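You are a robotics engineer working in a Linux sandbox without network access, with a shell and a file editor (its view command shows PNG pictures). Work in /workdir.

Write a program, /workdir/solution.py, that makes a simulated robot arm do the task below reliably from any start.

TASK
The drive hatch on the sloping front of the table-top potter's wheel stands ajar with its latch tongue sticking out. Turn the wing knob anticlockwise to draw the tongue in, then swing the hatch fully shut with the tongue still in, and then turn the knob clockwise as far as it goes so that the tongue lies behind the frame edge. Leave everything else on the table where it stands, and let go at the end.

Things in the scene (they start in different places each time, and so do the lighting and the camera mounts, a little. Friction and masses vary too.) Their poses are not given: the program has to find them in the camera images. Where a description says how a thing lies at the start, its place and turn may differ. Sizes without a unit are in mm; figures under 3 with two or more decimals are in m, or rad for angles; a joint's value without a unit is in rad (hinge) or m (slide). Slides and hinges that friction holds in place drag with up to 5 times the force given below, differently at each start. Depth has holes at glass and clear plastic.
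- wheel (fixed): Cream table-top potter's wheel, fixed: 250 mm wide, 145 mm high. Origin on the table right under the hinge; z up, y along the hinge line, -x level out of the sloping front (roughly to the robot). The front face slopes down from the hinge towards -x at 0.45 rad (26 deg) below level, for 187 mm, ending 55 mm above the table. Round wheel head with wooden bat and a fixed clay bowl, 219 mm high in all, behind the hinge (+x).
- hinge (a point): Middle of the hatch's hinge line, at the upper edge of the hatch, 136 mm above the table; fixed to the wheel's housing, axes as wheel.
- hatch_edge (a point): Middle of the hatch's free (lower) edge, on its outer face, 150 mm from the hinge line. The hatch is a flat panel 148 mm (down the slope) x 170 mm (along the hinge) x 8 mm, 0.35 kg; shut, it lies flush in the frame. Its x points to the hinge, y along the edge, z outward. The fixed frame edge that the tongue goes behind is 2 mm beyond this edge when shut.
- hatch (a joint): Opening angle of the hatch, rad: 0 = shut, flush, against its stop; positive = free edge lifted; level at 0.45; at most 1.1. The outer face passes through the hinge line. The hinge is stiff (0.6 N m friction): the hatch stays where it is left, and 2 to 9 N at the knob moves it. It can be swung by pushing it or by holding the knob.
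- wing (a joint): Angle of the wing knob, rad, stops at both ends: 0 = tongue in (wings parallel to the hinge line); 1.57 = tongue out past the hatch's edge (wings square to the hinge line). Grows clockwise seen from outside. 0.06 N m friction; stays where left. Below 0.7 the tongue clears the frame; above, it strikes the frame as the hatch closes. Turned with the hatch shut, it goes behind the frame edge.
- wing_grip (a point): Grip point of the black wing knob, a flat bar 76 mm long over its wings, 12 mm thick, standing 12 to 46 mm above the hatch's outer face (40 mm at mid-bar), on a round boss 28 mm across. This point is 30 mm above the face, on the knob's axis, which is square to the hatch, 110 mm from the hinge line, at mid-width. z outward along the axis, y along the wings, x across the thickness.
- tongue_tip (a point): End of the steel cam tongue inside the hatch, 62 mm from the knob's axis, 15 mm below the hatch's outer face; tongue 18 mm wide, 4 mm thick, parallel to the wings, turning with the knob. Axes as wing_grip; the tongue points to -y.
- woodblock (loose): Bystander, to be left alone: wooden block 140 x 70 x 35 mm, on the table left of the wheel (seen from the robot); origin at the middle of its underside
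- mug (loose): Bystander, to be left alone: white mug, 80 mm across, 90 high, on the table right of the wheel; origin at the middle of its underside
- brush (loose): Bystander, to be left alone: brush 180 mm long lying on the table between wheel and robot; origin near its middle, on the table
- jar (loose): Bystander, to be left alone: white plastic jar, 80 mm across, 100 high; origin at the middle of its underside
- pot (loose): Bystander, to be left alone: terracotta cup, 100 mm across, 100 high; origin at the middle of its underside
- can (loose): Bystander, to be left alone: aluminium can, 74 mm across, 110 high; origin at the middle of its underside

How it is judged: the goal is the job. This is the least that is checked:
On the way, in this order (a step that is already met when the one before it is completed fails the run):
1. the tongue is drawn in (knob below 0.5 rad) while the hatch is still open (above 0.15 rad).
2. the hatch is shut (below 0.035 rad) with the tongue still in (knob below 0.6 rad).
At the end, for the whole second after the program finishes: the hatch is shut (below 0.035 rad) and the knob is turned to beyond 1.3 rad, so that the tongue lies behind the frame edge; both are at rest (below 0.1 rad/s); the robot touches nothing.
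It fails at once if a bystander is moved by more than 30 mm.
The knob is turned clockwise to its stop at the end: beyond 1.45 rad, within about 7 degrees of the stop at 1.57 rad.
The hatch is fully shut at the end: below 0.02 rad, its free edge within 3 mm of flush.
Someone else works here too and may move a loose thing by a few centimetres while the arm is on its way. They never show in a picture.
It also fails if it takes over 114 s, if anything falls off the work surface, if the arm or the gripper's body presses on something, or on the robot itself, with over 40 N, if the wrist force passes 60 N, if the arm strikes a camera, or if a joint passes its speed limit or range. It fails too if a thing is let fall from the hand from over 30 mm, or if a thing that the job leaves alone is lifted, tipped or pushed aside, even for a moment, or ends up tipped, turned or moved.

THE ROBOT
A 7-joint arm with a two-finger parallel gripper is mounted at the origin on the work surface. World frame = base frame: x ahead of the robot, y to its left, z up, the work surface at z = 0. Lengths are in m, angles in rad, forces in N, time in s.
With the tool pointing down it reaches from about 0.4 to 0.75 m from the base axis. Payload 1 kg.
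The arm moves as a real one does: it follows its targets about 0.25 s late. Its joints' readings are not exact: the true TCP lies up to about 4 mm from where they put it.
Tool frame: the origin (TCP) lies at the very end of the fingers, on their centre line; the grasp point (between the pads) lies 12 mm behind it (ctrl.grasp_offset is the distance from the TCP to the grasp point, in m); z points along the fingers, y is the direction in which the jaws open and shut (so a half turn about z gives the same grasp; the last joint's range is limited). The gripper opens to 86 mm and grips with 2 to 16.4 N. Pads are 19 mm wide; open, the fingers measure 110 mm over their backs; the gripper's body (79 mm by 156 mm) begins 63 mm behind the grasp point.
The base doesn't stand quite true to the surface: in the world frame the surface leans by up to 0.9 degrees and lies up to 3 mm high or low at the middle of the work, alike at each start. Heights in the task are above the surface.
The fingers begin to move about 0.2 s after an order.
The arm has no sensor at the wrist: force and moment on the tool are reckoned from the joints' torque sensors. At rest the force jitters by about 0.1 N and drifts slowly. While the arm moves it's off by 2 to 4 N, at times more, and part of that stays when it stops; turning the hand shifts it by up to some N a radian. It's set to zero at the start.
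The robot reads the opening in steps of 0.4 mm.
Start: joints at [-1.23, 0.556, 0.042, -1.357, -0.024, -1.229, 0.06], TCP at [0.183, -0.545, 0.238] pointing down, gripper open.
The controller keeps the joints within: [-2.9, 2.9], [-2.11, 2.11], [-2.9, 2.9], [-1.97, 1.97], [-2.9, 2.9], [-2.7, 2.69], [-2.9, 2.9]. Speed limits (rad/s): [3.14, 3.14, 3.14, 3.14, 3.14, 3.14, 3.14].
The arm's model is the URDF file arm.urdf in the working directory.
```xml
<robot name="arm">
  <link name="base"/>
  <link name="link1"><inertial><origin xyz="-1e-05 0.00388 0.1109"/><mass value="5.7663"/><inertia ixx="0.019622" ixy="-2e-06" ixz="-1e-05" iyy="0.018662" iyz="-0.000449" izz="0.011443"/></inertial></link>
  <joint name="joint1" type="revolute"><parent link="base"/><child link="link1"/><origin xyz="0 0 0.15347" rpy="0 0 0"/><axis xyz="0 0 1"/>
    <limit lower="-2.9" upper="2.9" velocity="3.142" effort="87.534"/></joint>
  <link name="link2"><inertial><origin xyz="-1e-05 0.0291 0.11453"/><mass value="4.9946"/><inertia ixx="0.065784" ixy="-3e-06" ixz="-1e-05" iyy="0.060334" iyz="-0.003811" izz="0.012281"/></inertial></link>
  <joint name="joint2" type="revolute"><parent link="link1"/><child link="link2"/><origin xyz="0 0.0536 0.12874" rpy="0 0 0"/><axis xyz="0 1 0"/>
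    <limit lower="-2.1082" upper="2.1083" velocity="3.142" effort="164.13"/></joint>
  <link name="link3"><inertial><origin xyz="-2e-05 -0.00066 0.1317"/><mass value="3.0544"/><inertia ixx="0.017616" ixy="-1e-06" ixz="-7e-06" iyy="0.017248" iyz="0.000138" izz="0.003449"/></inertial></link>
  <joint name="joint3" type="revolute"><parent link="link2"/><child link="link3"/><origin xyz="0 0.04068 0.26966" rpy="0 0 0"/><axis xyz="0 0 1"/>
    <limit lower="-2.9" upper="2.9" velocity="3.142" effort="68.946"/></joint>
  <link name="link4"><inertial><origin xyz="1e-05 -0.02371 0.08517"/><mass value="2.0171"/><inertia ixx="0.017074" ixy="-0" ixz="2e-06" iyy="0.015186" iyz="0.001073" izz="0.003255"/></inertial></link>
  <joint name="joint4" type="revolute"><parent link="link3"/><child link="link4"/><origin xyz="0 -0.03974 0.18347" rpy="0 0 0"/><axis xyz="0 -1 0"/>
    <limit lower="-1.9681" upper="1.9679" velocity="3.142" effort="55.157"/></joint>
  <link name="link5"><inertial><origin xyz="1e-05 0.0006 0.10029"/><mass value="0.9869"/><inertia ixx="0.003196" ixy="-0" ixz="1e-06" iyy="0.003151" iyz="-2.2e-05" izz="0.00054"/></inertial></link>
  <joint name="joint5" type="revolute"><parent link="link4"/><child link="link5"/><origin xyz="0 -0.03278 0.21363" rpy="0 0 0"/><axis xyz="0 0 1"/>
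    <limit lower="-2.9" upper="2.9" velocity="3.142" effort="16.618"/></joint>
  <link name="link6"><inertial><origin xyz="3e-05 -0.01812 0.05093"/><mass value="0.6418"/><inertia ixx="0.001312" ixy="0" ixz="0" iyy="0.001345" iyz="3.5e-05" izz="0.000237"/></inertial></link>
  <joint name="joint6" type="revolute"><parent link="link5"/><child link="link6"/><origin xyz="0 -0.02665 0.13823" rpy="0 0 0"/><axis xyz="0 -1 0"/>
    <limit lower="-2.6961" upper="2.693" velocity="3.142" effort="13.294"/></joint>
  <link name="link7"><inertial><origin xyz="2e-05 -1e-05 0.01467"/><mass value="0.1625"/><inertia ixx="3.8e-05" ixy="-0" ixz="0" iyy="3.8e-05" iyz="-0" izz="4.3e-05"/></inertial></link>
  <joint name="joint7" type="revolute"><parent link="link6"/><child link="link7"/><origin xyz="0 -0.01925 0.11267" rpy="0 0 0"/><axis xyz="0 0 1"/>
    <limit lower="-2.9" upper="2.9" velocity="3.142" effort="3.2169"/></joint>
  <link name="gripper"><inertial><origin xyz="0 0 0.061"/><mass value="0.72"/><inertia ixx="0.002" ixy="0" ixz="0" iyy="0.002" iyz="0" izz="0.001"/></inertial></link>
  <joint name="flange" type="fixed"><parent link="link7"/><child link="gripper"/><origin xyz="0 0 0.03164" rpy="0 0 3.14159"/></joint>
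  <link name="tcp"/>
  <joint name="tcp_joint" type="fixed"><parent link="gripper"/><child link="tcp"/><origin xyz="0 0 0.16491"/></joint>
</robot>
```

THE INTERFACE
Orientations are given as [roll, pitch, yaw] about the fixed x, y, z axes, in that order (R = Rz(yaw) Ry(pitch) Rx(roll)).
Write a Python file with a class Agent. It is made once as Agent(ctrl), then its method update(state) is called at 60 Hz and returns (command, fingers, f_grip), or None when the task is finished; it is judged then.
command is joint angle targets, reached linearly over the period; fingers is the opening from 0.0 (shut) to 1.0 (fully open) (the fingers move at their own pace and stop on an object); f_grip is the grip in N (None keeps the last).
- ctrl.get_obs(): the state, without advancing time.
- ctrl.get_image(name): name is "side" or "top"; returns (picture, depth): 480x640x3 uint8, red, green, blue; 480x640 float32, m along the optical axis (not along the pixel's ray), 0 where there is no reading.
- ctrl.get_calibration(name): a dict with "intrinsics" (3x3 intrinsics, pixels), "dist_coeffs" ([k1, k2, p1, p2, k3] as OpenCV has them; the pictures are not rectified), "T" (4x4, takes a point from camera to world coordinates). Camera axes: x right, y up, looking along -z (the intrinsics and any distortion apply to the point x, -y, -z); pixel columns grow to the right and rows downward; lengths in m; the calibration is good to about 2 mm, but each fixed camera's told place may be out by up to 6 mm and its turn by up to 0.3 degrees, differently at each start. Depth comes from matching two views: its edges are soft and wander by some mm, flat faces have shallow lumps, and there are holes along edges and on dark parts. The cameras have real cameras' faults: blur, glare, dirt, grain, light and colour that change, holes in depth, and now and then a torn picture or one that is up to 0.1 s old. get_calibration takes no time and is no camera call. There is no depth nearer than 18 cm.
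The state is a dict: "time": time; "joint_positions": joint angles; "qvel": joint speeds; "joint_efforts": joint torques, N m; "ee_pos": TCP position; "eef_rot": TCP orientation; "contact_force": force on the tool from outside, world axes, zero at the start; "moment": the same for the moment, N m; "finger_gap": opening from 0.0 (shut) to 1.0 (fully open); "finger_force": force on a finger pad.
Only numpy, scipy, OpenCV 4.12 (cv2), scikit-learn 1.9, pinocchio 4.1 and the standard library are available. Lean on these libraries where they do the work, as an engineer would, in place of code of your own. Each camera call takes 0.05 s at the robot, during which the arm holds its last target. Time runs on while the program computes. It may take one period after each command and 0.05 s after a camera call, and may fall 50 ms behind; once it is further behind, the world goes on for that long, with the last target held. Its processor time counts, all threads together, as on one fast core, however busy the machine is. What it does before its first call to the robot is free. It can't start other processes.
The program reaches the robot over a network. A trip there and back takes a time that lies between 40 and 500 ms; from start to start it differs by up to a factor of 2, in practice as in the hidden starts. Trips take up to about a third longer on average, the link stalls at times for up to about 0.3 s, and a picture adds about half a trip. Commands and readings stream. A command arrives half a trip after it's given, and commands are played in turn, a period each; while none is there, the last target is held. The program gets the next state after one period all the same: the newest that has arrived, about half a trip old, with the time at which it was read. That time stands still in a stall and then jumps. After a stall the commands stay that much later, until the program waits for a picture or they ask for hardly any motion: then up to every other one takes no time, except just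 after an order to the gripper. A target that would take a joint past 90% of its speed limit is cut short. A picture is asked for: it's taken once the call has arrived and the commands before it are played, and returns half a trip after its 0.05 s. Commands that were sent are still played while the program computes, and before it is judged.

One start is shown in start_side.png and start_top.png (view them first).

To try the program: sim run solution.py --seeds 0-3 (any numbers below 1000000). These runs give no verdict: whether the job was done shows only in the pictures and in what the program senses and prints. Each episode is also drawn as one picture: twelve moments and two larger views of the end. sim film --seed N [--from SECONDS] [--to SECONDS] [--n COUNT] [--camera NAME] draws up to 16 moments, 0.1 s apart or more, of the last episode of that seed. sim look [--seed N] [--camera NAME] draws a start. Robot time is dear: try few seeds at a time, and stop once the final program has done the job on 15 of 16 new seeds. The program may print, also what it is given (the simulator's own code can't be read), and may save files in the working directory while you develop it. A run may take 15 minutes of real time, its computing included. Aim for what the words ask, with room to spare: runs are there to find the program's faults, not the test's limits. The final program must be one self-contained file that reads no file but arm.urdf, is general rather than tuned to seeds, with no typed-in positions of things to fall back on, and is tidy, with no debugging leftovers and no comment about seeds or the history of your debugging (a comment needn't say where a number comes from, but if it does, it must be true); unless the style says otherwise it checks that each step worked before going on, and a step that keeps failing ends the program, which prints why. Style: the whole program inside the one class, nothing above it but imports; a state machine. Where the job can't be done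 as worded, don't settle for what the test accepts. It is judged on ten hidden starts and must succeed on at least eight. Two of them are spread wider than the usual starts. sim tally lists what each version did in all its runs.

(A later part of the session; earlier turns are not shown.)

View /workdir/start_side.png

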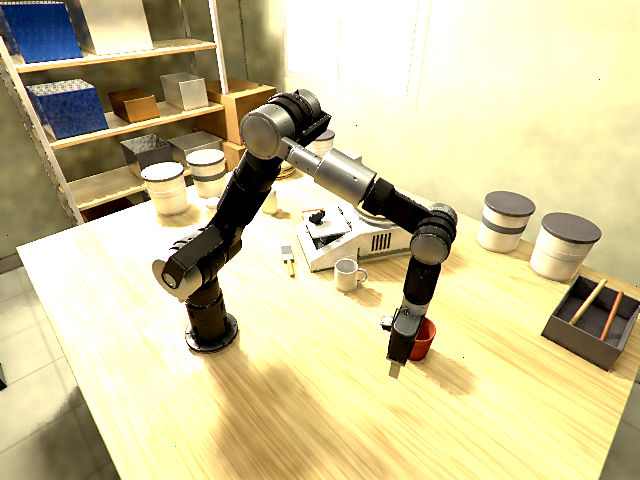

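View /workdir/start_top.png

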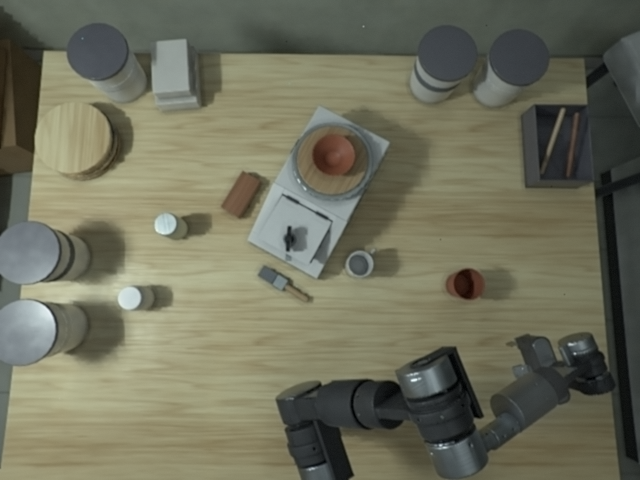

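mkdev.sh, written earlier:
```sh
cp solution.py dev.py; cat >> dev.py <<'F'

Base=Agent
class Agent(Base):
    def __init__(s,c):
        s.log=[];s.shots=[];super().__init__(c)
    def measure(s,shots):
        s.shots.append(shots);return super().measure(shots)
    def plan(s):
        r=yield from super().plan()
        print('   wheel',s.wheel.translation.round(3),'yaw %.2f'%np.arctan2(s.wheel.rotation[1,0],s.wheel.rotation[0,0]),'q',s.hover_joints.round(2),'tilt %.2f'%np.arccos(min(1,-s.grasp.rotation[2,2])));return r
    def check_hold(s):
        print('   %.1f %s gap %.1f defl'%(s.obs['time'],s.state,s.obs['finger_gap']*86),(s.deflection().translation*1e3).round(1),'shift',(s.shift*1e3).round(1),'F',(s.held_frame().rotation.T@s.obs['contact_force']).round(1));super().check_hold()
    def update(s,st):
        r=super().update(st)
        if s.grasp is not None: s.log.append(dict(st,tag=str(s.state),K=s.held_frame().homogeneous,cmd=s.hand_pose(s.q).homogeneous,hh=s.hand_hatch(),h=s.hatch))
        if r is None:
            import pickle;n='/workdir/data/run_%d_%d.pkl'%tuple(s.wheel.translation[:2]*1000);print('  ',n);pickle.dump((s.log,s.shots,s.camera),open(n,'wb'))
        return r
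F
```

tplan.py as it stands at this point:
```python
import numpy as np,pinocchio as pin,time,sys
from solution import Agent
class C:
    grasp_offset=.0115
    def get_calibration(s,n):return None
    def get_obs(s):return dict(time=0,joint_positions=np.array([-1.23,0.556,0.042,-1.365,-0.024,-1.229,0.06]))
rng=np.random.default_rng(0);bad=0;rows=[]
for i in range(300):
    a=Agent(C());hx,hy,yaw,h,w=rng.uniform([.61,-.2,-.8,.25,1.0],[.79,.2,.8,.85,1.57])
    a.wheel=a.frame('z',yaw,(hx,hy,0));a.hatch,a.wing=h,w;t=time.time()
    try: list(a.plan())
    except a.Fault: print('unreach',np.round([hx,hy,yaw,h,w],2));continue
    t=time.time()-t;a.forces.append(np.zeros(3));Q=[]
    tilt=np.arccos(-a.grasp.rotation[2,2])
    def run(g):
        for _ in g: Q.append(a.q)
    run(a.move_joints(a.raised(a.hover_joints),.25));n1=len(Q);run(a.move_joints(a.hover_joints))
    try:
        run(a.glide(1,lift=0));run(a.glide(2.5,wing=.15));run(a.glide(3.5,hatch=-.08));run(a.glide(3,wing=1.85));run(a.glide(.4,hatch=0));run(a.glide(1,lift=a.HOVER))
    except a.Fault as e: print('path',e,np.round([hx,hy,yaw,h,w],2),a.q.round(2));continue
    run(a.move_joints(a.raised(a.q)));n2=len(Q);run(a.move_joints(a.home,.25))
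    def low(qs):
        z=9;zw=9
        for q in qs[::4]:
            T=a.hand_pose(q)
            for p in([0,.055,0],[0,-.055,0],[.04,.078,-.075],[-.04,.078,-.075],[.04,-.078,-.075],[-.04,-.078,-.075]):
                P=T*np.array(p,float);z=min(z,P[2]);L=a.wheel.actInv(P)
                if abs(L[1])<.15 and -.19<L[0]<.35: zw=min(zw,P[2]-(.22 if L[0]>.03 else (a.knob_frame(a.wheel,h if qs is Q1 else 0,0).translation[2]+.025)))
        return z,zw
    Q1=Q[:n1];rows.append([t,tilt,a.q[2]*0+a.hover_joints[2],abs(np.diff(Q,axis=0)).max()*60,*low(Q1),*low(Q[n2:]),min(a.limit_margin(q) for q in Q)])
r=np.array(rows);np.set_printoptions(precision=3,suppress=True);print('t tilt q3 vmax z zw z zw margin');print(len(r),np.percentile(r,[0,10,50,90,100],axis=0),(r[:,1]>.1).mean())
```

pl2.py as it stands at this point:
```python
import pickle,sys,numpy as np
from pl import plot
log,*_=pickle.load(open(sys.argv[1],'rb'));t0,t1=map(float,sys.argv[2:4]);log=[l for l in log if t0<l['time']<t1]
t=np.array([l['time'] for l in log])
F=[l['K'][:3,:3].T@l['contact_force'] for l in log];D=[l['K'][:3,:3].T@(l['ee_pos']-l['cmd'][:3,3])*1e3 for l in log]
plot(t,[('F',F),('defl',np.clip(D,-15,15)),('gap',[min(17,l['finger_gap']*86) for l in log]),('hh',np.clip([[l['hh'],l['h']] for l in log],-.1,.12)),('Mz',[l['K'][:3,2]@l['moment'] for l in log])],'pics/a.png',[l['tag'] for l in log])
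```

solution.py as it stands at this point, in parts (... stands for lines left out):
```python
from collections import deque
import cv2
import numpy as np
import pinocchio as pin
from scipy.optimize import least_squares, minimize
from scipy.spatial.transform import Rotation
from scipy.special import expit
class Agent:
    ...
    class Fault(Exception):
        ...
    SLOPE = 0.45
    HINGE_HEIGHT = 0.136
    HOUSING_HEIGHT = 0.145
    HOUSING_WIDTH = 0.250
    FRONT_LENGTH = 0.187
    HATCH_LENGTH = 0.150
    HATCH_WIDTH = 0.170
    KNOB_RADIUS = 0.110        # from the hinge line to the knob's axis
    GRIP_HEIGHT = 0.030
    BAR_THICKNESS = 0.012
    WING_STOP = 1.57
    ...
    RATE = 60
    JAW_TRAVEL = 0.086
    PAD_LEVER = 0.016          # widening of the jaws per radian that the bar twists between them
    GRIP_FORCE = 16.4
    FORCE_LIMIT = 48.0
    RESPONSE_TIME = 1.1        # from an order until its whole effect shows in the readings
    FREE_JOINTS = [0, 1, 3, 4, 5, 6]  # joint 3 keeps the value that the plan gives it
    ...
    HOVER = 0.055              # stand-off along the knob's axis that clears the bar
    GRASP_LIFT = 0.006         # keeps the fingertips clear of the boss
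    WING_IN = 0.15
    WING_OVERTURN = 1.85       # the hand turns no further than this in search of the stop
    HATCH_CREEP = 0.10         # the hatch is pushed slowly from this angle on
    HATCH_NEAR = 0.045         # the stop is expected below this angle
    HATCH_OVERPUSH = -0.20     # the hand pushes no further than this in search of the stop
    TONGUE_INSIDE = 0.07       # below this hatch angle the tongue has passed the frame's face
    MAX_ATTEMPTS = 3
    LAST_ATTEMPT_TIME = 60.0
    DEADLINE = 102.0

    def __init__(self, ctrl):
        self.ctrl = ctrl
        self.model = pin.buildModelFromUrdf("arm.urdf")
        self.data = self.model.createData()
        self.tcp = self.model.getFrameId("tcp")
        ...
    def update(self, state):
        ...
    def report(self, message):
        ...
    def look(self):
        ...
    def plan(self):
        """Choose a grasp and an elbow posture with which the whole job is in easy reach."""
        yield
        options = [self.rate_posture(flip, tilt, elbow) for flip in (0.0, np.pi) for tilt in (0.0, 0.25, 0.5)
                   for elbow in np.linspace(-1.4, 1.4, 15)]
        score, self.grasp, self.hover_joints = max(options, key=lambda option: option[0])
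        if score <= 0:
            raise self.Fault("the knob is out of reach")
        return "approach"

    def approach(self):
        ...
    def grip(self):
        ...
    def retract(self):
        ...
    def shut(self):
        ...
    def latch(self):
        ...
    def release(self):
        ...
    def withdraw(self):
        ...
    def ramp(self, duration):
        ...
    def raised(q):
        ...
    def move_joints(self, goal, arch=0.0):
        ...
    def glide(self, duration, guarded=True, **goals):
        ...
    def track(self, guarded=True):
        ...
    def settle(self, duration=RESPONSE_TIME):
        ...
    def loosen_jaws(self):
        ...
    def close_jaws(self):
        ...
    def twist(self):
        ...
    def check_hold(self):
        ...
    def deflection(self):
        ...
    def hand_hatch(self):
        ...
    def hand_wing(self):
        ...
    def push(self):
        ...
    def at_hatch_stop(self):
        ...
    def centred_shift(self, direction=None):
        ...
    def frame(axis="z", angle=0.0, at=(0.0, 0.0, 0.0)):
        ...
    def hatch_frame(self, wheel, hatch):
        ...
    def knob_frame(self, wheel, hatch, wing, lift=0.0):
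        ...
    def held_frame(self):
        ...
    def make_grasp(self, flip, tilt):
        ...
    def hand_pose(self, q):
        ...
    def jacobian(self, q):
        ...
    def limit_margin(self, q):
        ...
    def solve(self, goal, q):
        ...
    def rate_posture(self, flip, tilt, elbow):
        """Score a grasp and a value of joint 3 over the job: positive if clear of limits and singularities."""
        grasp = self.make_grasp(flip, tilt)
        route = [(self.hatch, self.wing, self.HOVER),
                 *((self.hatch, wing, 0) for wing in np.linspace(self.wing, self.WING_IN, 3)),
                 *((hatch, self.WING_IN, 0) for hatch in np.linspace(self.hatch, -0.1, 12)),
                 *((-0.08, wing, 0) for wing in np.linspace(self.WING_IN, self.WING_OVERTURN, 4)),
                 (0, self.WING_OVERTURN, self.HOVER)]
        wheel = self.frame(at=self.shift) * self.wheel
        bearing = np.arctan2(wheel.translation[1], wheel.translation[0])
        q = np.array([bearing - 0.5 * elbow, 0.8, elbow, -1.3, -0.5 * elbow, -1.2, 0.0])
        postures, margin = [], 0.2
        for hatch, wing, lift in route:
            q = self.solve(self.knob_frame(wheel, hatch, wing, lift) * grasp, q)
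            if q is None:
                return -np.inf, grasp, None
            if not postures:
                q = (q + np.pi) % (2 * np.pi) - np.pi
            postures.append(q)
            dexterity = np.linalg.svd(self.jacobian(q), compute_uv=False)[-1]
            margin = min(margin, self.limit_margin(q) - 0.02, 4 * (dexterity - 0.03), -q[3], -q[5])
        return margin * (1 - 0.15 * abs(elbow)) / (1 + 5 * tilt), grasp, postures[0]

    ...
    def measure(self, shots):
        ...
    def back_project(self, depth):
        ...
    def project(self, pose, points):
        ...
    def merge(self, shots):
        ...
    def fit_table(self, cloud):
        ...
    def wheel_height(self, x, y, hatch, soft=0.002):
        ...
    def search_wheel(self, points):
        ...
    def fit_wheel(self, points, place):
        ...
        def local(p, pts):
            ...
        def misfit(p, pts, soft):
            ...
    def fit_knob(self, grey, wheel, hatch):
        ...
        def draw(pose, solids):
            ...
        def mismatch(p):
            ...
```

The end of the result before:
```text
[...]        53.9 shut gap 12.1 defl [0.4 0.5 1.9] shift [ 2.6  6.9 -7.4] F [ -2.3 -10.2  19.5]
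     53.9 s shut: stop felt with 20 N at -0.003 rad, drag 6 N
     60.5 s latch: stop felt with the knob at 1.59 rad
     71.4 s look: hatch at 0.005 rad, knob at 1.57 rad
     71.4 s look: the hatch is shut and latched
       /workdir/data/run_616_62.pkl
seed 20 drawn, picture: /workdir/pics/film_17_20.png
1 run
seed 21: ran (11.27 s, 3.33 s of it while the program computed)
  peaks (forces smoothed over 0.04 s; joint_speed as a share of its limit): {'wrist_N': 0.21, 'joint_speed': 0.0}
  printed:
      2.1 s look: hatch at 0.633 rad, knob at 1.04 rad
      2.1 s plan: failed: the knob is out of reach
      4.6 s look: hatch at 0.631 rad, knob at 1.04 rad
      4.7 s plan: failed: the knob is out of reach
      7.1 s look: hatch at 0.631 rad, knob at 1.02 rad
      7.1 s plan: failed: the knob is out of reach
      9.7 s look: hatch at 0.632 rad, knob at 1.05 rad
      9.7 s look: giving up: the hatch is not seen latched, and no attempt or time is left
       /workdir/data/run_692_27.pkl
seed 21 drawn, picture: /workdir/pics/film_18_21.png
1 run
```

```bash
cd /workdir; sed -i 's/\[.61,-.2,-.8,.25,1.0\],\[.79,.2,.8,.85,1.57\]/[.56,-.22,-.9,.25,.85],[.79,.22,.9,.82,1.57]/' tplan.py; python tplan.py > o1.txt &
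mkdir -p t2; sed 's/for tilt in (0.0, 0.25, 0.5)/for tilt in (0.0, 0.25, -0.25, 0.5, -0.5)/; s/(1 + 5 \* tilt)/(1 + 5 * abs(tilt))/' solution.py > t2/solution.py; cp tplan.py arm.urdf t2; (cd t2; python tplan.py > ../o2.txt); wait; cat o1.txt o2.txt
```

```text
unreach [ 0.78 -0.15  0.85  0.76  1.44]
unreach [0.6  0.01 0.04 0.3  1.56]
unreach [0.75 0.01 0.56 0.82 1.1 ]
unreach [0.56 0.09 0.39 0.62 1.29]
unreach [ 0.58 -0.11  0.13  0.47  1.56]
unreach [ 0.61 -0.03  0.02  0.36  1.41]
unreach [0.56 0.1  0.32 0.62 1.34]
unreach [ 0.6  -0.12 -0.08  0.74  1.32]
unreach [ 0.58 -0.05 -0.31  0.58  1.32]
unreach [0.56 0.07 0.48 0.44 1.47]
unreach [ 0.56  0.06 -0.36  0.61  1.03]
unreach [ 0.61  0.06 -0.01  0.36  1.49]
unreach [ 0.56 -0.15 -0.37  0.64  1.36]
unreach [ 0.56  0.14 -0.01  0.5   1.28]
unreach [ 0.58 -0.14 -0.01  0.45  1.45]
unreach [ 0.56 -0.15  0.07  0.6   0.91]
unreach [ 0.58 -0.02 -0.34  0.25  1.22]
unreach [ 0.79 -0.19  0.37  0.76  1.49]
t tilt q3 vmax z zw z zw margin
282 [[ 0.104  0.    -1.4    0.89   0.236  0.114  0.204  0.036  0.049]
 [ 0.139  0.    -1.4    0.965  0.236  0.134  0.236  0.098  0.131]
 [ 0.168  0.    -0.6    1.02   0.236  0.167  0.236  0.145  0.269]
 [ 0.193  0.     0.     1.061  0.236  0.188  0.236  0.179  0.542]
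 [ 0.229  0.5    1.4    1.829  0.236  0.2    0.236  0.194  0.603]] 0.0425531914893617
unreach [ 0.78 -0.15  0.85  0.76  1.44]
unreach [0.75 0.01 0.56 0.82 1.1 ]
unreach [0.56 0.09 0.39 0.62 1.29]
unreach [ 0.58 -0.11  0.13  0.47  1.56]
unreach [0.56 0.1  0.32 0.62 1.34]
unreach [0.56 0.07 0.48 0.44 1.47]
unreach [ 0.58 -0.14 -0.01  0.45  1.45]
unreach [ 0.56 -0.15  0.07  0.6   0.91]
unreach [ 0.79 -0.19  0.37  0.76  1.49]
t tilt q3 vmax z zw z zw margin
291 [[ 0.149  0.    -1.4    0.89   0.236  0.114  0.204  0.036  0.049]
 [ 0.23   0.    -1.4    0.965  0.236  0.133  0.236  0.099  0.152]
 [ 0.282  0.    -0.6    1.019  0.236  0.166  0.236  0.144  0.267]
 [ 0.315  0.25   0.     1.061  0.236  0.188  0.236  0.178  0.511]
 [ 0.339  0.5    1.4    1.829  0.236  0.2    0.236  0.194  0.603]] 0.10309278350515463
```

```bash
cd /workdir; python - <<'E'
s=open('solution.py').read()
a=s[s.index("        options = [self.rate"):s.index("        score, self.grasp")]
s=s.replace(a,'''        options = [self.rate_posture(flip, tilt, elbow) for flip in (0.0, np.pi)
                   for tilt in np.linspace(-0.5, 0.5, 5) for elbow in np.linspace(-1.6, 1.6, 17)]
''').replace("(1 + 5 * tilt)","(1 + 5 * abs(tilt))")
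open('solution.py','w').write(s)
E
python tplan.py; sh mkdev.sh
cp dev.py devA.py; cat >> devA.py <<'E'
    def rate_posture(s,f,t,e): return super().rate_posture(f,-.5,e)
E
cp dev.py devB.py; cat >> devB.py <<'E'
    def rate_posture(s,f,t,e): return super().rate_posture(f,.25,e)
    def shut(s):
        if s.attempts==1:
            yield from s.glide(2,hatch=.2)
            raise s.Fault('injected')
        return (yield from super().shut())
E
sim run devA.py --seeds 20; sim run devB.py --seeds 4
```

```text
unreach [ 0.78 -0.15  0.85  0.76  1.44]
unreach [0.75 0.01 0.56 0.82 1.1 ]
unreach [0.56 0.09 0.39 0.62 1.29]
unreach [ 0.58 -0.11  0.13  0.47  1.56]
unreach [0.56 0.1  0.32 0.62 1.34]
unreach [0.56 0.07 0.48 0.44 1.47]
unreach [ 0.58 -0.14 -0.01  0.45  1.45]
unreach [ 0.56 -0.15  0.07  0.6   0.91]
unreach [ 0.79 -0.19  0.37  0.76  1.49]
t tilt q3 vmax z zw z zw margin
291 [[ 0.192  0.    -1.6    0.89   0.236  0.114  0.204  0.036  0.049]
 [ 0.264  0.    -1.4    0.964  0.236  0.133  0.236  0.099  0.152]
 [ 0.313  0.    -0.6    1.019  0.236  0.166  0.236  0.144  0.267]
 [ 0.343  0.25   0.     1.061  0.236  0.188  0.236  0.178  0.511]
 [ 0.379  0.5    1.4    1.829  0.236  0.2    0.236  0.194  0.603]] 0.10309278350515463
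seed 20: ran (49.26 s, 1.78 s of it while the program computed)
  peaks (forces smoothed over 0.04 s; joint_speed as a share of its limit): {'wrist_N': 20.32, 'joint_speed': 0.31}
  printed:
      2.6 s look: hatch at 0.403 rad, knob at 1.16 rad
       wheel [0.62  0.062 0.005] yaw -0.19 q [ 0.5   1.06 -0.8  -0.95  0.5  -1.79 -0.35] tilt 0.50
       10.2 grip gap 12.1 defl [-4.4 -0.1 -0.1] shift [ 0.   0.  -7.3] F [-1.1 -3.9  5. ]
       16.1 retract gap 12.1 defl [-0.   0.1  0.2] shift [ 2.   5.  -7.3] F [ 2.9 -5.9  5.1]
       18.6 retract gap 12.5 defl [ 0.3  0.4 -0.8] shift [ 2.   5.  -7.3] F [-1.3 -5.6 11.5]
     18.6 s retract: tongue in, knob at 0.18 rad
       22.3 shut gap 12.5 defl [ 1.1  1.7 -0.1] shift [ 2.2  4.9 -7.3] F [-0.5 -5.6 10.5]
       29.2 shut gap 12.1 defl [1.4 2.3 3.9] shift [ 3.2  4.6 -6.9] F [ 0.4 -1.9 22.4]
     29.2 s shut: stop felt with 22 N at 0.010 rad, drag 8 N
     36.9 s latch: stop felt with the knob at 1.56 rad
     47.6 s look: hatch at 0.005 rad, knob at 1.57 rad
     47.6 s look: the hatch is shut and latched
       /workdir/data/run_617_61.pkl
seed 20 drawn, picture: /workdir/pics/film_19_20.png
1 run
seed 4: ran (74.36 s, 2.69 s of it while the program computed)
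  peaks (forces smoothed over 0.04 s; joint_speed as a share of its limit): {'wrist_N': 23.3, 'joint_speed': 0.33}
  printed:
      2.5 s look: hatch at 0.433 rad, knob at 1.27 rad
       wheel [ 0.737 -0.07  -0.007] yaw -0.28 q [ 0.42  1.06 -1.2  -1.2   1.11 -1.24  2.44] tilt 0.25
       10.9 grip gap 12.1 defl [-2.2  0.  -0.1] shift [0.  0.  7.1] F [-6.4  1.4  0.7]
       16.9 retract gap 12.1 defl [ 0.2 -0.   0. ] shift [4.2 2.3 7.1] F [-3.4  2.9  0.2]
       19.6 retract gap 12.1 defl [ 0.1 -0.3 -0.1] shift [4.2 2.3 7.1] F [-1.   0.8 -0.9]
     19.6 s retract: tongue in, knob at 0.15 rad
     21.6 s shut: failed: injected
     32.4 s look: hatch at 0.185 rad, knob at 0.11 rad
       wheel [ 0.738 -0.07  -0.007] yaw -0.28 q [ 0.38  1.07 -1.2  -1.34  1.35 -1.26  1.04] tilt 0.25
       39.8 grip gap 12.1 defl [-0.8  0.1  0. ] shift [4.7 2.1 7.2] F [-3.3  2.5  0.2]
       42.9 retract gap 12.1 defl [ 0.  -0.1 -0.1] shift [3.9 2.4 7. ] F [-4.3  4.5  7.2]
     42.9 s retract: tongue in, knob at 0.15 rad
       45.5 shut gap 12.1 defl [0.3 0.1 1.2] shift [3.9 2.4 7. ] F [-5.2  5.3  4.5]
       53.6 shut gap 12.5 defl [1.2 0.5 4.4] shift [4.2 2.3 7.1] F [-4.8  4.8 18.4]
     53.6 s shut: stop felt with 18 N at -0.003 rad, drag 5 N
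     61.4 s latch: stop felt with the knob at 1.58 rad
     72.6 s look: hatch at -0.003 rad, knob at 1.57 rad
     72.6 s look: the hatch is shut and latched
       /workdir/data/run_734_-69.pkl
seed 4 drawn, picture: /workdir/pics/film_20_4.png
1 run
```

```bash
cd /workdir; sed -i 's/LAST_ATTEMPT_TIME = 60.0/LAST_ATTEMPT_TIME = 58.0/; s/DEADLINE = 102.0/DEADLINE = 97.0            # leaves time to let go, withdraw and look/' solution.py; sed -n 1,300p solution.py; awk 'length>120' solution.py
```

```text
from collections import deque

import cv2
import numpy as np
import pinocchio as pin
from scipy.optimize import least_squares, minimize
from scipy.spatial.transform import Rotation
from scipy.special import expit


class Agent:
    """Shuts and latches the hatch of the potter's wheel, holding it by its wing knob.

    look -> plan -> approach -> grip -> retract -> shut -> latch -> release -> withdraw -> look

    Each state is a generator that yields once per control period and returns the next state's
    name (None ends the program). A state whose check fails raises Fault: the hand lets go and
    the job is taken up again from a fresh look.

    The top camera places the knob to about a centimetre. The arm is compliant, so the gripped
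    knob pulls the hand onto itself, and the joint readings then tell where it really is.
    """

    class Fault(Exception):
        """A step did not work."""

    # Wheel, hatch and knob (m, rad).
    SLOPE = 0.45
    HINGE_HEIGHT = 0.136
    HOUSING_HEIGHT = 0.145
    HOUSING_WIDTH = 0.250
    FRONT_LENGTH = 0.187
    HATCH_LENGTH = 0.150
    HATCH_WIDTH = 0.170
    KNOB_RADIUS = 0.110        # from the hinge line to the knob's axis
    GRIP_HEIGHT = 0.030
    BAR_THICKNESS = 0.012
    WING_STOP = 1.57

    # Robot (m, N, s).
    RATE = 60
    JAW_TRAVEL = 0.086
    PAD_LEVER = 0.016          # widening of the jaws per radian that the bar twists between them
    GRIP_FORCE = 16.4
    FORCE_LIMIT = 48.0
    RESPONSE_TIME = 1.1        # from an order until its whole effect shows in the readings
    FREE_JOINTS = [0, 1, 3, 4, 5, 6]  # joint 3 keeps the value that the plan gives it

    # Job (m, rad, s).
    HOVER = 0.055              # stand-off along the knob's axis that clears the bar
    GRASP_LIFT = 0.006         # keeps the fingertips clear of the boss
    WING_IN = 0.15
    WING_OVERTURN = 1.85       # the hand turns no further than this in search of the stop
    HATCH_CREEP = 0.10         # the hatch is pushed slowly from this angle on
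    HATCH_NEAR = 0.045         # the stop is expected below this angle
    HATCH_OVERPUSH = -0.20     # the hand pushes no further than this in search of the stop
    TONGUE_INSIDE = 0.07       # below this hatch angle the tongue has passed the frame's face
    MAX_ATTEMPTS = 3
    LAST_ATTEMPT_TIME = 58.0
    DEADLINE = 97.0            # leaves time to let go, withdraw and look

    def __init__(self, ctrl):
        self.ctrl = ctrl
        self.model = pin.buildModelFromUrdf("arm.urdf")
        self.data = self.model.createData()
        self.tcp = self.model.getFrameId("tcp")
        self.camera = ctrl.get_calibration("top")
        self.obs = ctrl.get_obs()
        self.forces = deque(maxlen=8)

        self.home = np.array(self.obs["joint_positions"])
        self.q = self.home.copy()
        self.fingers = 1.0

        self.wheel = None              # the wheel's frame as the camera sees it
        self.shift = np.zeros(3)       # correction to its place
        self.hatch = self.wing = 0.0   # angles at which the hand is told to hold the knob
        self.lift = self.HOVER
        self.grasp = None              # the TCP in the knob's frame
        self.hover_joints = None
        self.drag = 0.0                # force that keeps the hatch moving
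        self.attempts = 0

        self.state = "look"
        self.steps = self.look()

    def update(self, state):
        self.obs = state
        self.forces.append(state["contact_force"])
        while self.state is not None:
            try:
                next(self.steps)
                return self.q, self.fingers, self.GRIP_FORCE
            except StopIteration as finished:
                self.state = finished.value
            except self.Fault as fault:
                self.report(f"failed: {fault}")
                self.state = {"look": "look", "plan": "look", "release": None}.get(self.state, "release")
            if self.state is not None:
                self.steps = getattr(self, self.state)()
        return None

    def report(self, message):
        print(f"{self.obs['time']:5.1f} s {self.state}: {message}")

    # -------------------------------------------------------------- states

    def look(self):
        """Measure wheel, hatch and knob with the arm out of the way; end if the job is done."""
        shots = [self.ctrl.get_image("top") for _ in range(3)]
        seen = self.measure(shots)
        yield
        if seen:
            self.report(f"hatch at {self.hatch:.3f} rad, knob at {self.wing:.2f} rad")
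            if self.hatch < 0.02 and self.wing > 1.47:
                self.report("the hatch is shut and latched")
                return None
        if self.attempts == self.MAX_ATTEMPTS or self.obs["time"] > self.LAST_ATTEMPT_TIME:
            self.report("giving up: the hatch is not seen latched, and no attempt or time is left")
            return None
        self.attempts += 1
        if not seen:
            raise self.Fault("the wheel and its knob were not found in the pictures")
        return "plan"

    def plan(self):
        """Choose a grasp and an elbow posture with which the whole job is in easy reach."""
        yield
        options = [self.rate_posture(flip, tilt, elbow) for flip in (0.0, np.pi)
                   for tilt in np.linspace(-0.5, 0.5, 5) for elbow in np.linspace(-1.6, 1.6, 17)]
        score, self.grasp, self.hover_joints = max(options, key=lambda option: option[0])
        if score <= 0:
            raise self.Fault("the knob is out of reach")
        return "approach"

    def approach(self):
        """Come over the knob from above and lower the open jaws around it."""
        yield from self.move_joints(self.raised(self.hover_joints), arch=0.25)
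        yield from self.move_joints(self.hover_joints)
        self.lift = self.HOVER
        yield from self.glide(1.0, lift=0.0)
        yield from self.settle()
        if np.linalg.norm(self.deflection().translation) > 0.004:
            raise self.Fault("the hand did not get down to the knob")
        return "grip"

    def grip(self):
        """Take hold of the bar and centre the hand across it."""
        yield from self.close_jaws()
        yield from self.glide(0.5, shift=self.centred_shift())
        return "retract" if self.hatch > self.TONGUE_INSIDE else "shut"

    def retract(self):
        """Turn the knob anticlockwise until the tongue is in."""
        if self.wing > self.WING_IN + 0.6:
            # After part of the turn, an error along the bar shows across the jaws.
            along_bar = self.held_frame().rotation[:, 1]
            yield from self.glide(1.2, wing=self.wing - 0.6)
            yield from self.settle()
            shift = self.centred_shift(along_bar)
            yield from self.loosen_jaws()
            yield from self.glide(0.4, shift=shift)
            yield from self.settle(0.3)
            yield from self.close_jaws()
        yield from self.glide(1.5, wing=self.WING_IN)
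        yield from self.settle()
        self.check_hold()
        wing = self.hand_wing() + self.twist()
        if wing > 0.4:
            raise self.Fault(f"the knob stuck at {wing:.2f} rad")
        self.report(f"tongue in, knob at {wing:.2f} rad")
        return "shut"

    def shut(self):
        """Swing the hatch down, then push slowly until its stop pushes back."""
        if self.hatch > self.HATCH_CREEP:
            swing_time = 1.0 + 5.0 * (self.hatch - self.HATCH_CREEP)
            yield from self.glide(swing_time, hatch=self.HATCH_CREEP, shift=self.centred_shift())
            yield from self.settle()
            self.check_hold()
            yield from self.glide(0.3, shift=self.centred_shift())
        while not self.at_hatch_stop():
            while not self.at_hatch_stop():
                near = self.hand_hatch() < self.HATCH_NEAR
                if not near:
                    self.drag = self.push()
                if self.hatch < self.HATCH_OVERPUSH:
                    raise self.Fault("the hatch's stop was not felt")
                self.hatch -= (0.014 if near else 0.03) / self.RATE
                yield from self.track()
            # Only a force that lasts is the stop.
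            yield from self.settle()
        self.check_hold()
        self.report(f"stop felt with {self.push():.0f} N at {self.hand_hatch():.3f} rad, drag {self.drag:.0f} N")
        # Ease off, but keep the hatch against its stop while the knob is turned.
        yield from self.glide(0.4, hatch=(self.hatch + self.hand_hatch()) / 2, shift=self.centred_shift())
        return "latch"

    def latch(self):
        """Turn the knob clockwise until its stop twists the bar in the jaws."""
        for wing in (1.0, 1.4):
            if wing > self.wing:
                yield from self.glide(0.4 + 1.8 * (wing - self.wing), wing=wing)
                yield from self.settle()
                if self.twist() > 0.2:
                    raise self.Fault("the tongue does not go behind the frame")
        free_twist = self.twist()
        for wing in (self.WING_STOP + 0.15, self.WING_OVERTURN):
            yield from self.glide(0.9, wing=wing)
            yield from self.settle()
            if self.twist() > free_twist + 0.04:
                break
        else:
            raise self.Fault("the knob's stop was not felt")
        wing = self.hand_wing() - self.twist()
        if wing < 1.45:
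            raise self.Fault(f"the knob stuck at {wing:.2f} rad")
        self.report(f"stop felt with the knob at {wing:.2f} rad")
        return "release"

    def release(self):
        """Take the load off the knob, let go and back off along its axis."""
        # The knob is pressed to its stop by the overturn, so only part of that is taken back.
        wing = min(self.wing, max(self.wing - self.twist() / 2, self.WING_STOP))
        yield from self.settle(0.3)
        yield from self.glide(0.5, guarded=False, hatch=self.hand_hatch(), wing=wing, shift=self.centred_shift())
        yield from self.settle(0.6)
        yield from self.loosen_jaws()
        yield from self.glide(1.2, guarded=False, lift=self.HOVER)
        return "withdraw"

    def withdraw(self):
        """Return to the starting posture, from which the camera sees the hatch."""
        yield from self.move_joints(self.raised(self.q))
        self.fingers = 1.0
        yield from self.move_joints(self.home, arch=0.25)
        return "look"

    # -------------------------------------------------------------- motion

    def ramp(self, duration):
        """Progress from 0 to 1, one value per period, with a soft start and stop."""
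        return 0.5 - 0.5 * np.cos(np.linspace(0, np.pi, round(duration * self.RATE) + 1)[1:])

    @staticmethod
    def raised(q):
        """The same posture with the shoulder leaning back, which lifts the hand."""
        return q - (0, 0.25, 0, 0, 0, 0, 0)

    def move_joints(self, goal, arch=0.0):
        """Move in joint space; `arch` leans the shoulder back on the way, to pass high over the table."""
        start = self.q
        for progress in self.ramp(0.7 + 1.2 * abs(goal - start).max()):
            self.q = start + progress * (goal - start)
            self.q[1] -= arch * np.sin(np.pi * progress)
            yield

    def glide(self, duration, guarded=True, **goals):
        """Move the hand by blending any of hatch, wing, lift and shift to new values."""
        starts = {name: getattr(self, name) for name in goals}
        for progress in self.ramp(duration):
            for name, goal in goals.items():
                setattr(self, name, starts[name] + progress * (goal - starts[name]))
            yield from self.track(guarded)

    def track(self, guarded=True):
        """Spend one period sending the hand to where hatch, wing, lift and shift put it."""
        if guarded and np.linalg.norm(np.mean(self.forces, axis=0)) > self.FORCE_LIMIT:
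            raise self.Fault("too much force on the hand")
        if guarded and self.obs["time"] > self.DEADLINE:
            raise self.Fault("out of time")
        q = self.solve(self.held_frame() * self.grasp, self.q)
        if q is None or abs(q - self.q).max() > 2.5 / self.RATE or self.limit_margin(q) < 0:
            raise self.Fault("the arm cannot follow the path")
        self.q = q
        yield

    def settle(self, duration=RESPONSE_TIME):
        """Wait by the readings' own clock, which stands still when the link stalls."""
        until = self.obs["time"] + duration
        while self.obs["time"] < until or (abs(self.obs["qvel"]).max() > 0.04 and self.obs["time"] < until + 1):
            yield

    def loosen_jaws(self):
        """Open just far enough to be free of the knob."""
        self.fingers = min(1.0, self.obs["finger_gap"] + 0.3)
        for _ in range(2):
            yield from self.settle()
            if self.obs["finger_gap"] > self.fingers - 0.1:
                return
        raise self.Fault("the jaws did not open")

    def close_jaws(self):
        self.fingers = 0.0
        yield from self.settle(self.RESPONSE_TIME + 0.3)
        if self.twist() > 0.1:
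            yield from self.settle()
        self.check_hold()

    # --------------------------------------------------------------- touch
```

```bash
cd /workdir; sim run solution.py --seeds 100-107
```

```text
seed 100: ran (48.53 s, 1.61 s of it while the program computed)
  peaks (forces smoothed over 0.04 s; joint_speed as a share of its limit): {'wrist_N': 25.54, 'joint_speed': 0.31}
  printed:
      2.4 s look: hatch at 0.398 rad, knob at 1.34 rad
     18.6 s retract: tongue in, knob at 0.16 rad
     28.6 s shut: stop felt with 26 N at -0.000 rad, drag 11 N
     36.1 s latch: stop felt with the knob at 1.59 rad
     46.8 s look: hatch at 0.006 rad, knob at 1.57 rad
     46.8 s look: the hatch is shut and latched
seed 101: ran (51.1 s, 1.71 s of it while the program computed)
  peaks (forces smoothed over 0.04 s; joint_speed as a share of its limit): {'wrist_N': 21.76, 'joint_speed': 0.3}
  printed:
      3.0 s look: hatch at 0.648 rad, knob at 1.11 rad
     19.1 s retract: tongue in, knob at 0.15 rad
     31.4 s shut: stop felt with 21 N at -0.004 rad, drag 6 N
     39.0 s latch: stop felt with the knob at 1.60 rad
     49.3 s look: hatch at 0.002 rad, knob at 1.57 rad
     49.3 s look: the hatch is shut and latched
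seed 102: ran (49.33 s, 1.77 s of it while the program computed)
  peaks (forces smoothed over 0.04 s; joint_speed as a share of its limit): {'wrist_N': 19.71, 'joint_speed': 0.33}
  printed:
      2.0 s look: hatch at 0.532 rad, knob at 1.27 rad
     18.5 s retract: tongue in, knob at 0.15 rad
     29.8 s shut: stop felt with 20 N at 0.005 rad, drag 6 N
     37.4 s latch: stop felt with the knob at 1.59 rad
     47.7 s look: hatch at 0.002 rad, knob at 1.57 rad
     47.7 s look: the hatch is shut and latched
seed 103: ran (49.56 s, 1.6 s of it while the program computed)
  peaks (forces smoothed over 0.04 s; joint_speed as a share of its limit): {'wrist_N': 19.38, 'joint_speed': 0.31}
  printed:
      2.0 s look: hatch at 0.357 rad, knob at 1.33 rad
     18.4 s retract: tongue in, knob at 0.15 rad
     30.6 s shut: stop felt with 18 N at -0.006 rad, drag 5 N
     38.2 s latch: stop felt with the knob at 1.58 rad
     48.0 s look: hatch at 0.004 rad, knob at 1.55 rad
     48.0 s look: the hatch is shut and latched
seed 104: ran (50.07 s, 1.57 s of it while the program computed)
  peaks (forces smoothed over 0.04 s; joint_speed as a share of its limit): {'wrist_N': 18.66, 'joint_speed': 0.31}
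  printed:
      2.0 s look: hatch at 0.635 rad, knob at 1.45 rad
     18.3 s retract: tongue in, knob at 0.18 rad
     30.9 s shut: stop felt with 19 N at -0.010 rad, drag 6 N
     38.5 s latch: stop felt with the knob at 1.57 rad
     48.4 s look: hatch at -0.002 rad, knob at 1.57 rad
     48.4 s look: the hatch is shut and latched
seed 105: ran (49.88 s, 1.65 s of it while the program computed)
  peaks (forces smoothed over 0.04 s; joint_speed as a share of its limit): {'wrist_N': 20.21, 'joint_speed': 0.32}
  printed:
      2.0 s look: hatch at 0.486 rad, knob at 1.34 rad
     18.7 s retract: tongue in, knob at 0.15 rad
     30.2 s shut: stop felt with 20 N at 0.008 rad, drag 6 N
     37.9 s latch: stop felt with the knob at 1.58 rad
     48.3 s look: hatch at -0.000 rad, knob at 1.57 rad
     48.3 s look: the hatch is shut and latched
seed 106: ran (49.47 s, 1.57 s of it while the program computed)
  peaks (forces smoothed over 0.04 s; joint_speed as a share of its limit): {'wrist_N': 21.12, 'joint_speed': 0.33}
  printed:
      2.0 s look: hatch at 0.490 rad, knob at 1.48 rad
     19.1 s retract: tongue in, knob at 0.15 rad
     30.1 s shut: stop felt with 22 N at -0.002 rad, drag 9 N
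     37.8 s latch: stop felt with the knob at 1.60 rad
     47.9 s look: hatch at 0.000 rad, knob at 1.54 rad
     47.9 s look: the hatch is shut and latched
seed 107: ran (50.23 s, 1.53 s of it while the program computed)
  peaks (forces smoothed over 0.04 s; joint_speed as a share of its limit): {'wrist_N': 21.05, 'joint_speed': 0.3}
  printed:
      2.5 s look: hatch at 0.550 rad, knob at 1.05 rad
     18.9 s retract: tongue in, knob at 0.16 rad
     30.6 s shut: stop felt with 20 N at 0.002 rad, drag 6 N
     38.2 s latch: stop felt with the knob at 1.60 rad
     48.5 s look: hatch at -0.004 rad, knob at 1.57 rad
     48.5 s look: the hatch is shut and latched
seed 100 drawn, picture: /workdir/pics/film_28_100.png
seed 101 drawn, picture: /workdir/pics/film_28_101.png
seed 102 drawn, picture: /workdir/pics/film_28_102.png
seed 103 drawn, picture: /workdir/pics/film_28_103.png
seed 104 drawn, picture: /workdir/pics/film_28_104.png
seed 105 drawn, picture: /workdir/pics/film_28_105.png
seed 106 drawn, picture: /workdir/pics/film_28_106.png
seed 107 drawn, picture: /workdir/pics/film_28_107.png
8 run
```

```bash
cd /workdir; sim run solution.py --seeds 108-115; sim tally; python - <<'E'
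import cv2,glob,numpy as np
T=[]
for s in range(100,116):
    im=cv2.imread(glob.glob(f'pics/film_*_{s}.png')[0]);c=im[700:1030,110:510].copy();cv2.putText(c,str(s),(5,20),0,.7,(0,255,255),2);T.append(cv2.resize(c,None,fx=1.15,fy=1.15))
cv2.imwrite('pics/a.png',np.vstack([np.hstack(T[i:i+4]) for i in range(0,16,4)]))
E
```

View /workdir/pics/a.png

```text
seed 108: ran (51.14 s, 1.36 s of it while the program computed)
  peaks (forces smoothed over 0.04 s; joint_speed as a share of its limit): {'wrist_N': 21.74, 'joint_speed': 0.33}
  printed:
      2.4 s look: hatch at 0.646 rad, knob at 1.14 rad
     19.3 s retract: tongue in, knob at 0.19 rad
     31.1 s shut: stop felt with 21 N at 0.009 rad, drag 5 N
     38.7 s latch: stop felt with the knob at 1.57 rad
     49.3 s look: hatch at -0.021 rad, knob at 1.56 rad
     49.3 s look: the hatch is shut and latched
seed 109: ran (52.14 s, 1.43 s of it while the program computed)
  peaks (forces smoothed over 0.04 s; joint_speed as a share of its limit): {'wrist_N': 18.82, 'joint_speed': 0.33}
  printed:
      2.3 s look: hatch at 0.627 rad, knob at 1.11 rad
     19.5 s retract: tongue in, knob at 0.18 rad
     32.2 s shut: stop felt with 19 N at -0.005 rad, drag 5 N
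     39.8 s latch: stop felt with the knob at 1.60 rad
     50.5 s look: hatch at 0.003 rad, knob at 1.55 rad
     50.5 s look: the hatch is shut and latched
seed 110: ran (48.76 s, 1.26 s of it while the program computed)
  peaks (forces smoothed over 0.04 s; joint_speed as a share of its limit): {'wrist_N': 24.44, 'joint_speed': 0.3}
  printed:
      1.9 s look: hatch at 0.695 rad, knob at 1.15 rad
     17.9 s retract: tongue in, knob at 0.23 rad
     30.1 s shut: stop felt with 27 N at -0.007 rad, drag 9 N
     37.8 s latch: stop felt with the knob at 1.57 rad
     47.2 s look: hatch at -0.004 rad, knob at 1.57 rad
     47.2 s look: the hatch is shut and latched
seed 111: ran (50.93 s, 1.52 s of it while the program computed)
  peaks (forces smoothed over 0.04 s; joint_speed as a share of its limit): {'wrist_N': 21.28, 'joint_speed': 0.33}
  printed:
      2.8 s look: hatch at 0.521 rad, knob at 1.50 rad
     19.7 s retract: tongue in, knob at 0.15 rad
     30.8 s shut: stop felt with 23 N at 0.004 rad, drag 7 N
     38.5 s latch: stop felt with the knob at 1.60 rad
     49.1 s look: hatch at 0.000 rad, knob at 1.57 rad
     49.1 s look: the hatch is shut and latched
seed 112: ran (50.79 s, 1.65 s of it while the program computed)
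  peaks (forces smoothed over 0.04 s; joint_speed as a share of its limit): {'wrist_N': 20.59, 'joint_speed': 0.32}
  printed:
      2.4 s look: hatch at 0.552 rad, knob at 1.30 rad
     18.7 s retract: tongue in, knob at 0.18 rad
     30.3 s shut: stop felt with 20 N at 0.006 rad, drag 7 N
     38.1 s latch: stop felt with the knob at 1.59 rad
     49.0 s look: hatch at 0.000 rad, knob at 1.57 rad
     49.0 s look: the hatch is shut and latched
seed 113: ran (52.67 s, 1.68 s of it while the program computed)
  peaks (forces smoothed over 0.04 s; joint_speed as a share of its limit): {'wrist_N': 18.92, 'joint_speed': 0.32}
  printed:
      2.5 s look: hatch at 0.684 rad, knob at 1.43 rad
     19.4 s retract: tongue in, knob at 0.15 rad
     33.2 s shut: stop felt with 19 N at -0.020 rad, drag 5 N
     40.7 s latch: stop felt with the knob at 1.58 rad
     51.0 s look: hatch at 0.000 rad, knob at 1.57 rad
     51.0 s look: the hatch is shut and latched
seed 114: ran (51.33 s, 1.7 s of it while the program computed)
  peaks (forces smoothed over 0.04 s; joint_speed as a share of its limit): {'wrist_N': 21.32, 'joint_speed': 0.34}
  printed:
      2.7 s look: hatch at 0.646 rad, knob at 1.53 rad
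     20.0 s retract: tongue in, knob at 0.16 rad
     31.2 s shut: stop felt with 22 N at 0.011 rad, drag 8 N
     38.9 s latch: stop felt with the knob at 1.60 rad
     49.6 s look: hatch at 0.003 rad, knob at 1.55 rad
     49.6 s look: the hatch is shut and latched
seed 115: ran (50.61 s, 1.75 s of it while the program computed)
  peaks (forces smoothed over 0.04 s; joint_speed as a share of its limit): {'wrist_N': 21.56, 'joint_speed': 0.33}
  printed:
      2.4 s look: hatch at 0.685 rad, knob at 1.10 rad
     19.1 s retract: tongue in, knob at 0.15 rad
     30.5 s shut: stop felt with 18 N at 0.023 rad, drag 6 N
     38.3 s latch: stop felt with the knob at 1.57 rad
     49.0 s look: hatch at -0.005 rad, knob at 1.56 rad
     49.0 s look: the hatch is shut and latched
seed 108 drawn, picture: /workdir/pics/film_36_108.png
seed 109 drawn, picture: /workdir/pics/film_36_109.png
seed 110 drawn, picture: /workdir/pics/film_36_110.png
seed 111 drawn, picture: /workdir/pics/film_36_111.png
seed 112 drawn, picture: /workdir/pics/film_36_112.png
seed 113 drawn, picture: /workdir/pics/film_36_113.png
seed 114 drawn, picture: /workdir/pics/film_36_114.png
seed 115 drawn, picture: /workdir/pics/film_36_115.png
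8 run
version 1, cap.py: 6 runs, on seeds 0-5; peak wrist force 0 N, highest fall 0 mm, largest shift of a thing to be left alone 0 mm
version 2, probe.py: 2 runs, on seeds 0-1; peak wrist force 34 N, highest fall 0 mm, largest shift of a thing to be left alone 0 mm
version 3, dev.py: 4 runs, on seeds 1-4; peak wrist force 53 N, highest fall 0 mm, largest shift of a thing to be left alone 0 mm
version 4, dev.py: 4 runs, on seeds 1,8,10,15; peak wrist force 24 N, highest fall 0 mm, largest shift of a thing to be left alone 0 mm
version 5, devA.py: 1 runs, on seeds 20; peak wrist force 22 N, highest fall 0 mm, largest shift of a thing to be left alone 0 mm
version 6, devB.py: 1 runs, on seeds 21; peak wrist force 0 N, highest fall 0 mm, largest shift of a thing to be left alone 0 mm
version 7, devA.py: 1 runs, on seeds 20; peak wrist force 20 N, highest fall 0 mm, largest shift of a thing to be left alone 0 mm
version 8, devB.py: 1 runs, on seeds 4; peak wrist force 23 N, highest fall 0 mm, largest shift of a thing to be left alone 0 mm
version 9, solution.py as it stands: 16 runs, on seeds 100-115; peak wrist force 26 N, highest fall 0 mm, largest shift of a thing to be left alone 0 mm
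```

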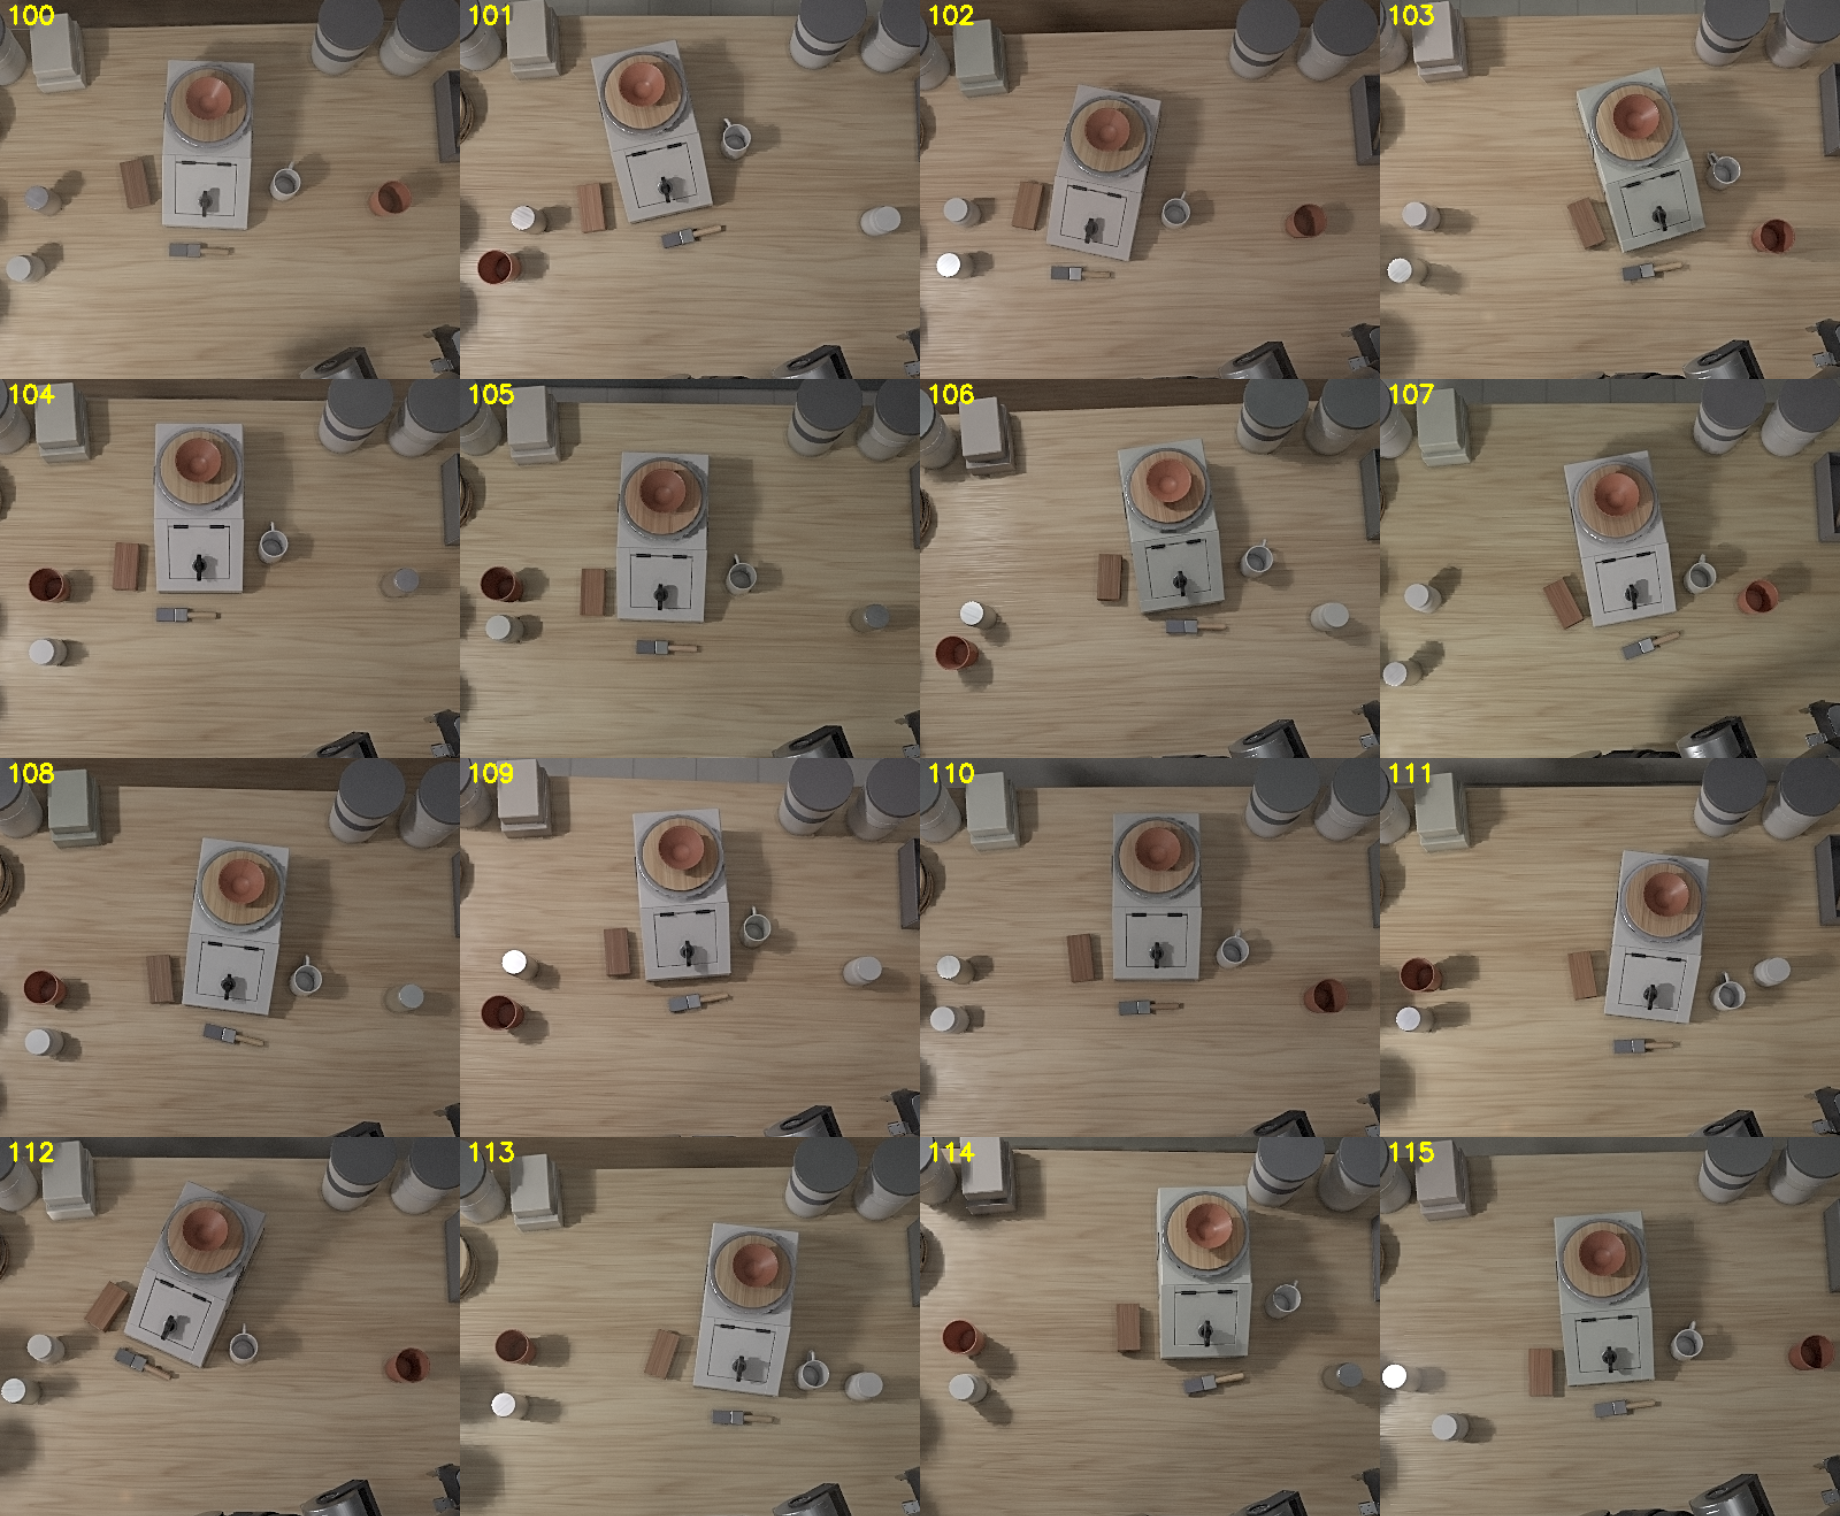

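```bash
cd /workdir; rm -rf cap.py v.py v2.py vis.py tv.py reach.py probe.py pl.py pl2.py tplan.py dev*.py mkdev.sh o1.txt o2.txt t2 data __pycache__; ls; sim tally | tail -1
```

```text
arm.urdf
pics
solution.py
start_side.png
start_top.png
version 9, solution.py as it stands: 16 runs, on seeds 100-115; peak wrist force 26 N, highest fall 0 mm, largest shift of a thing to be left alone 0 mm
```

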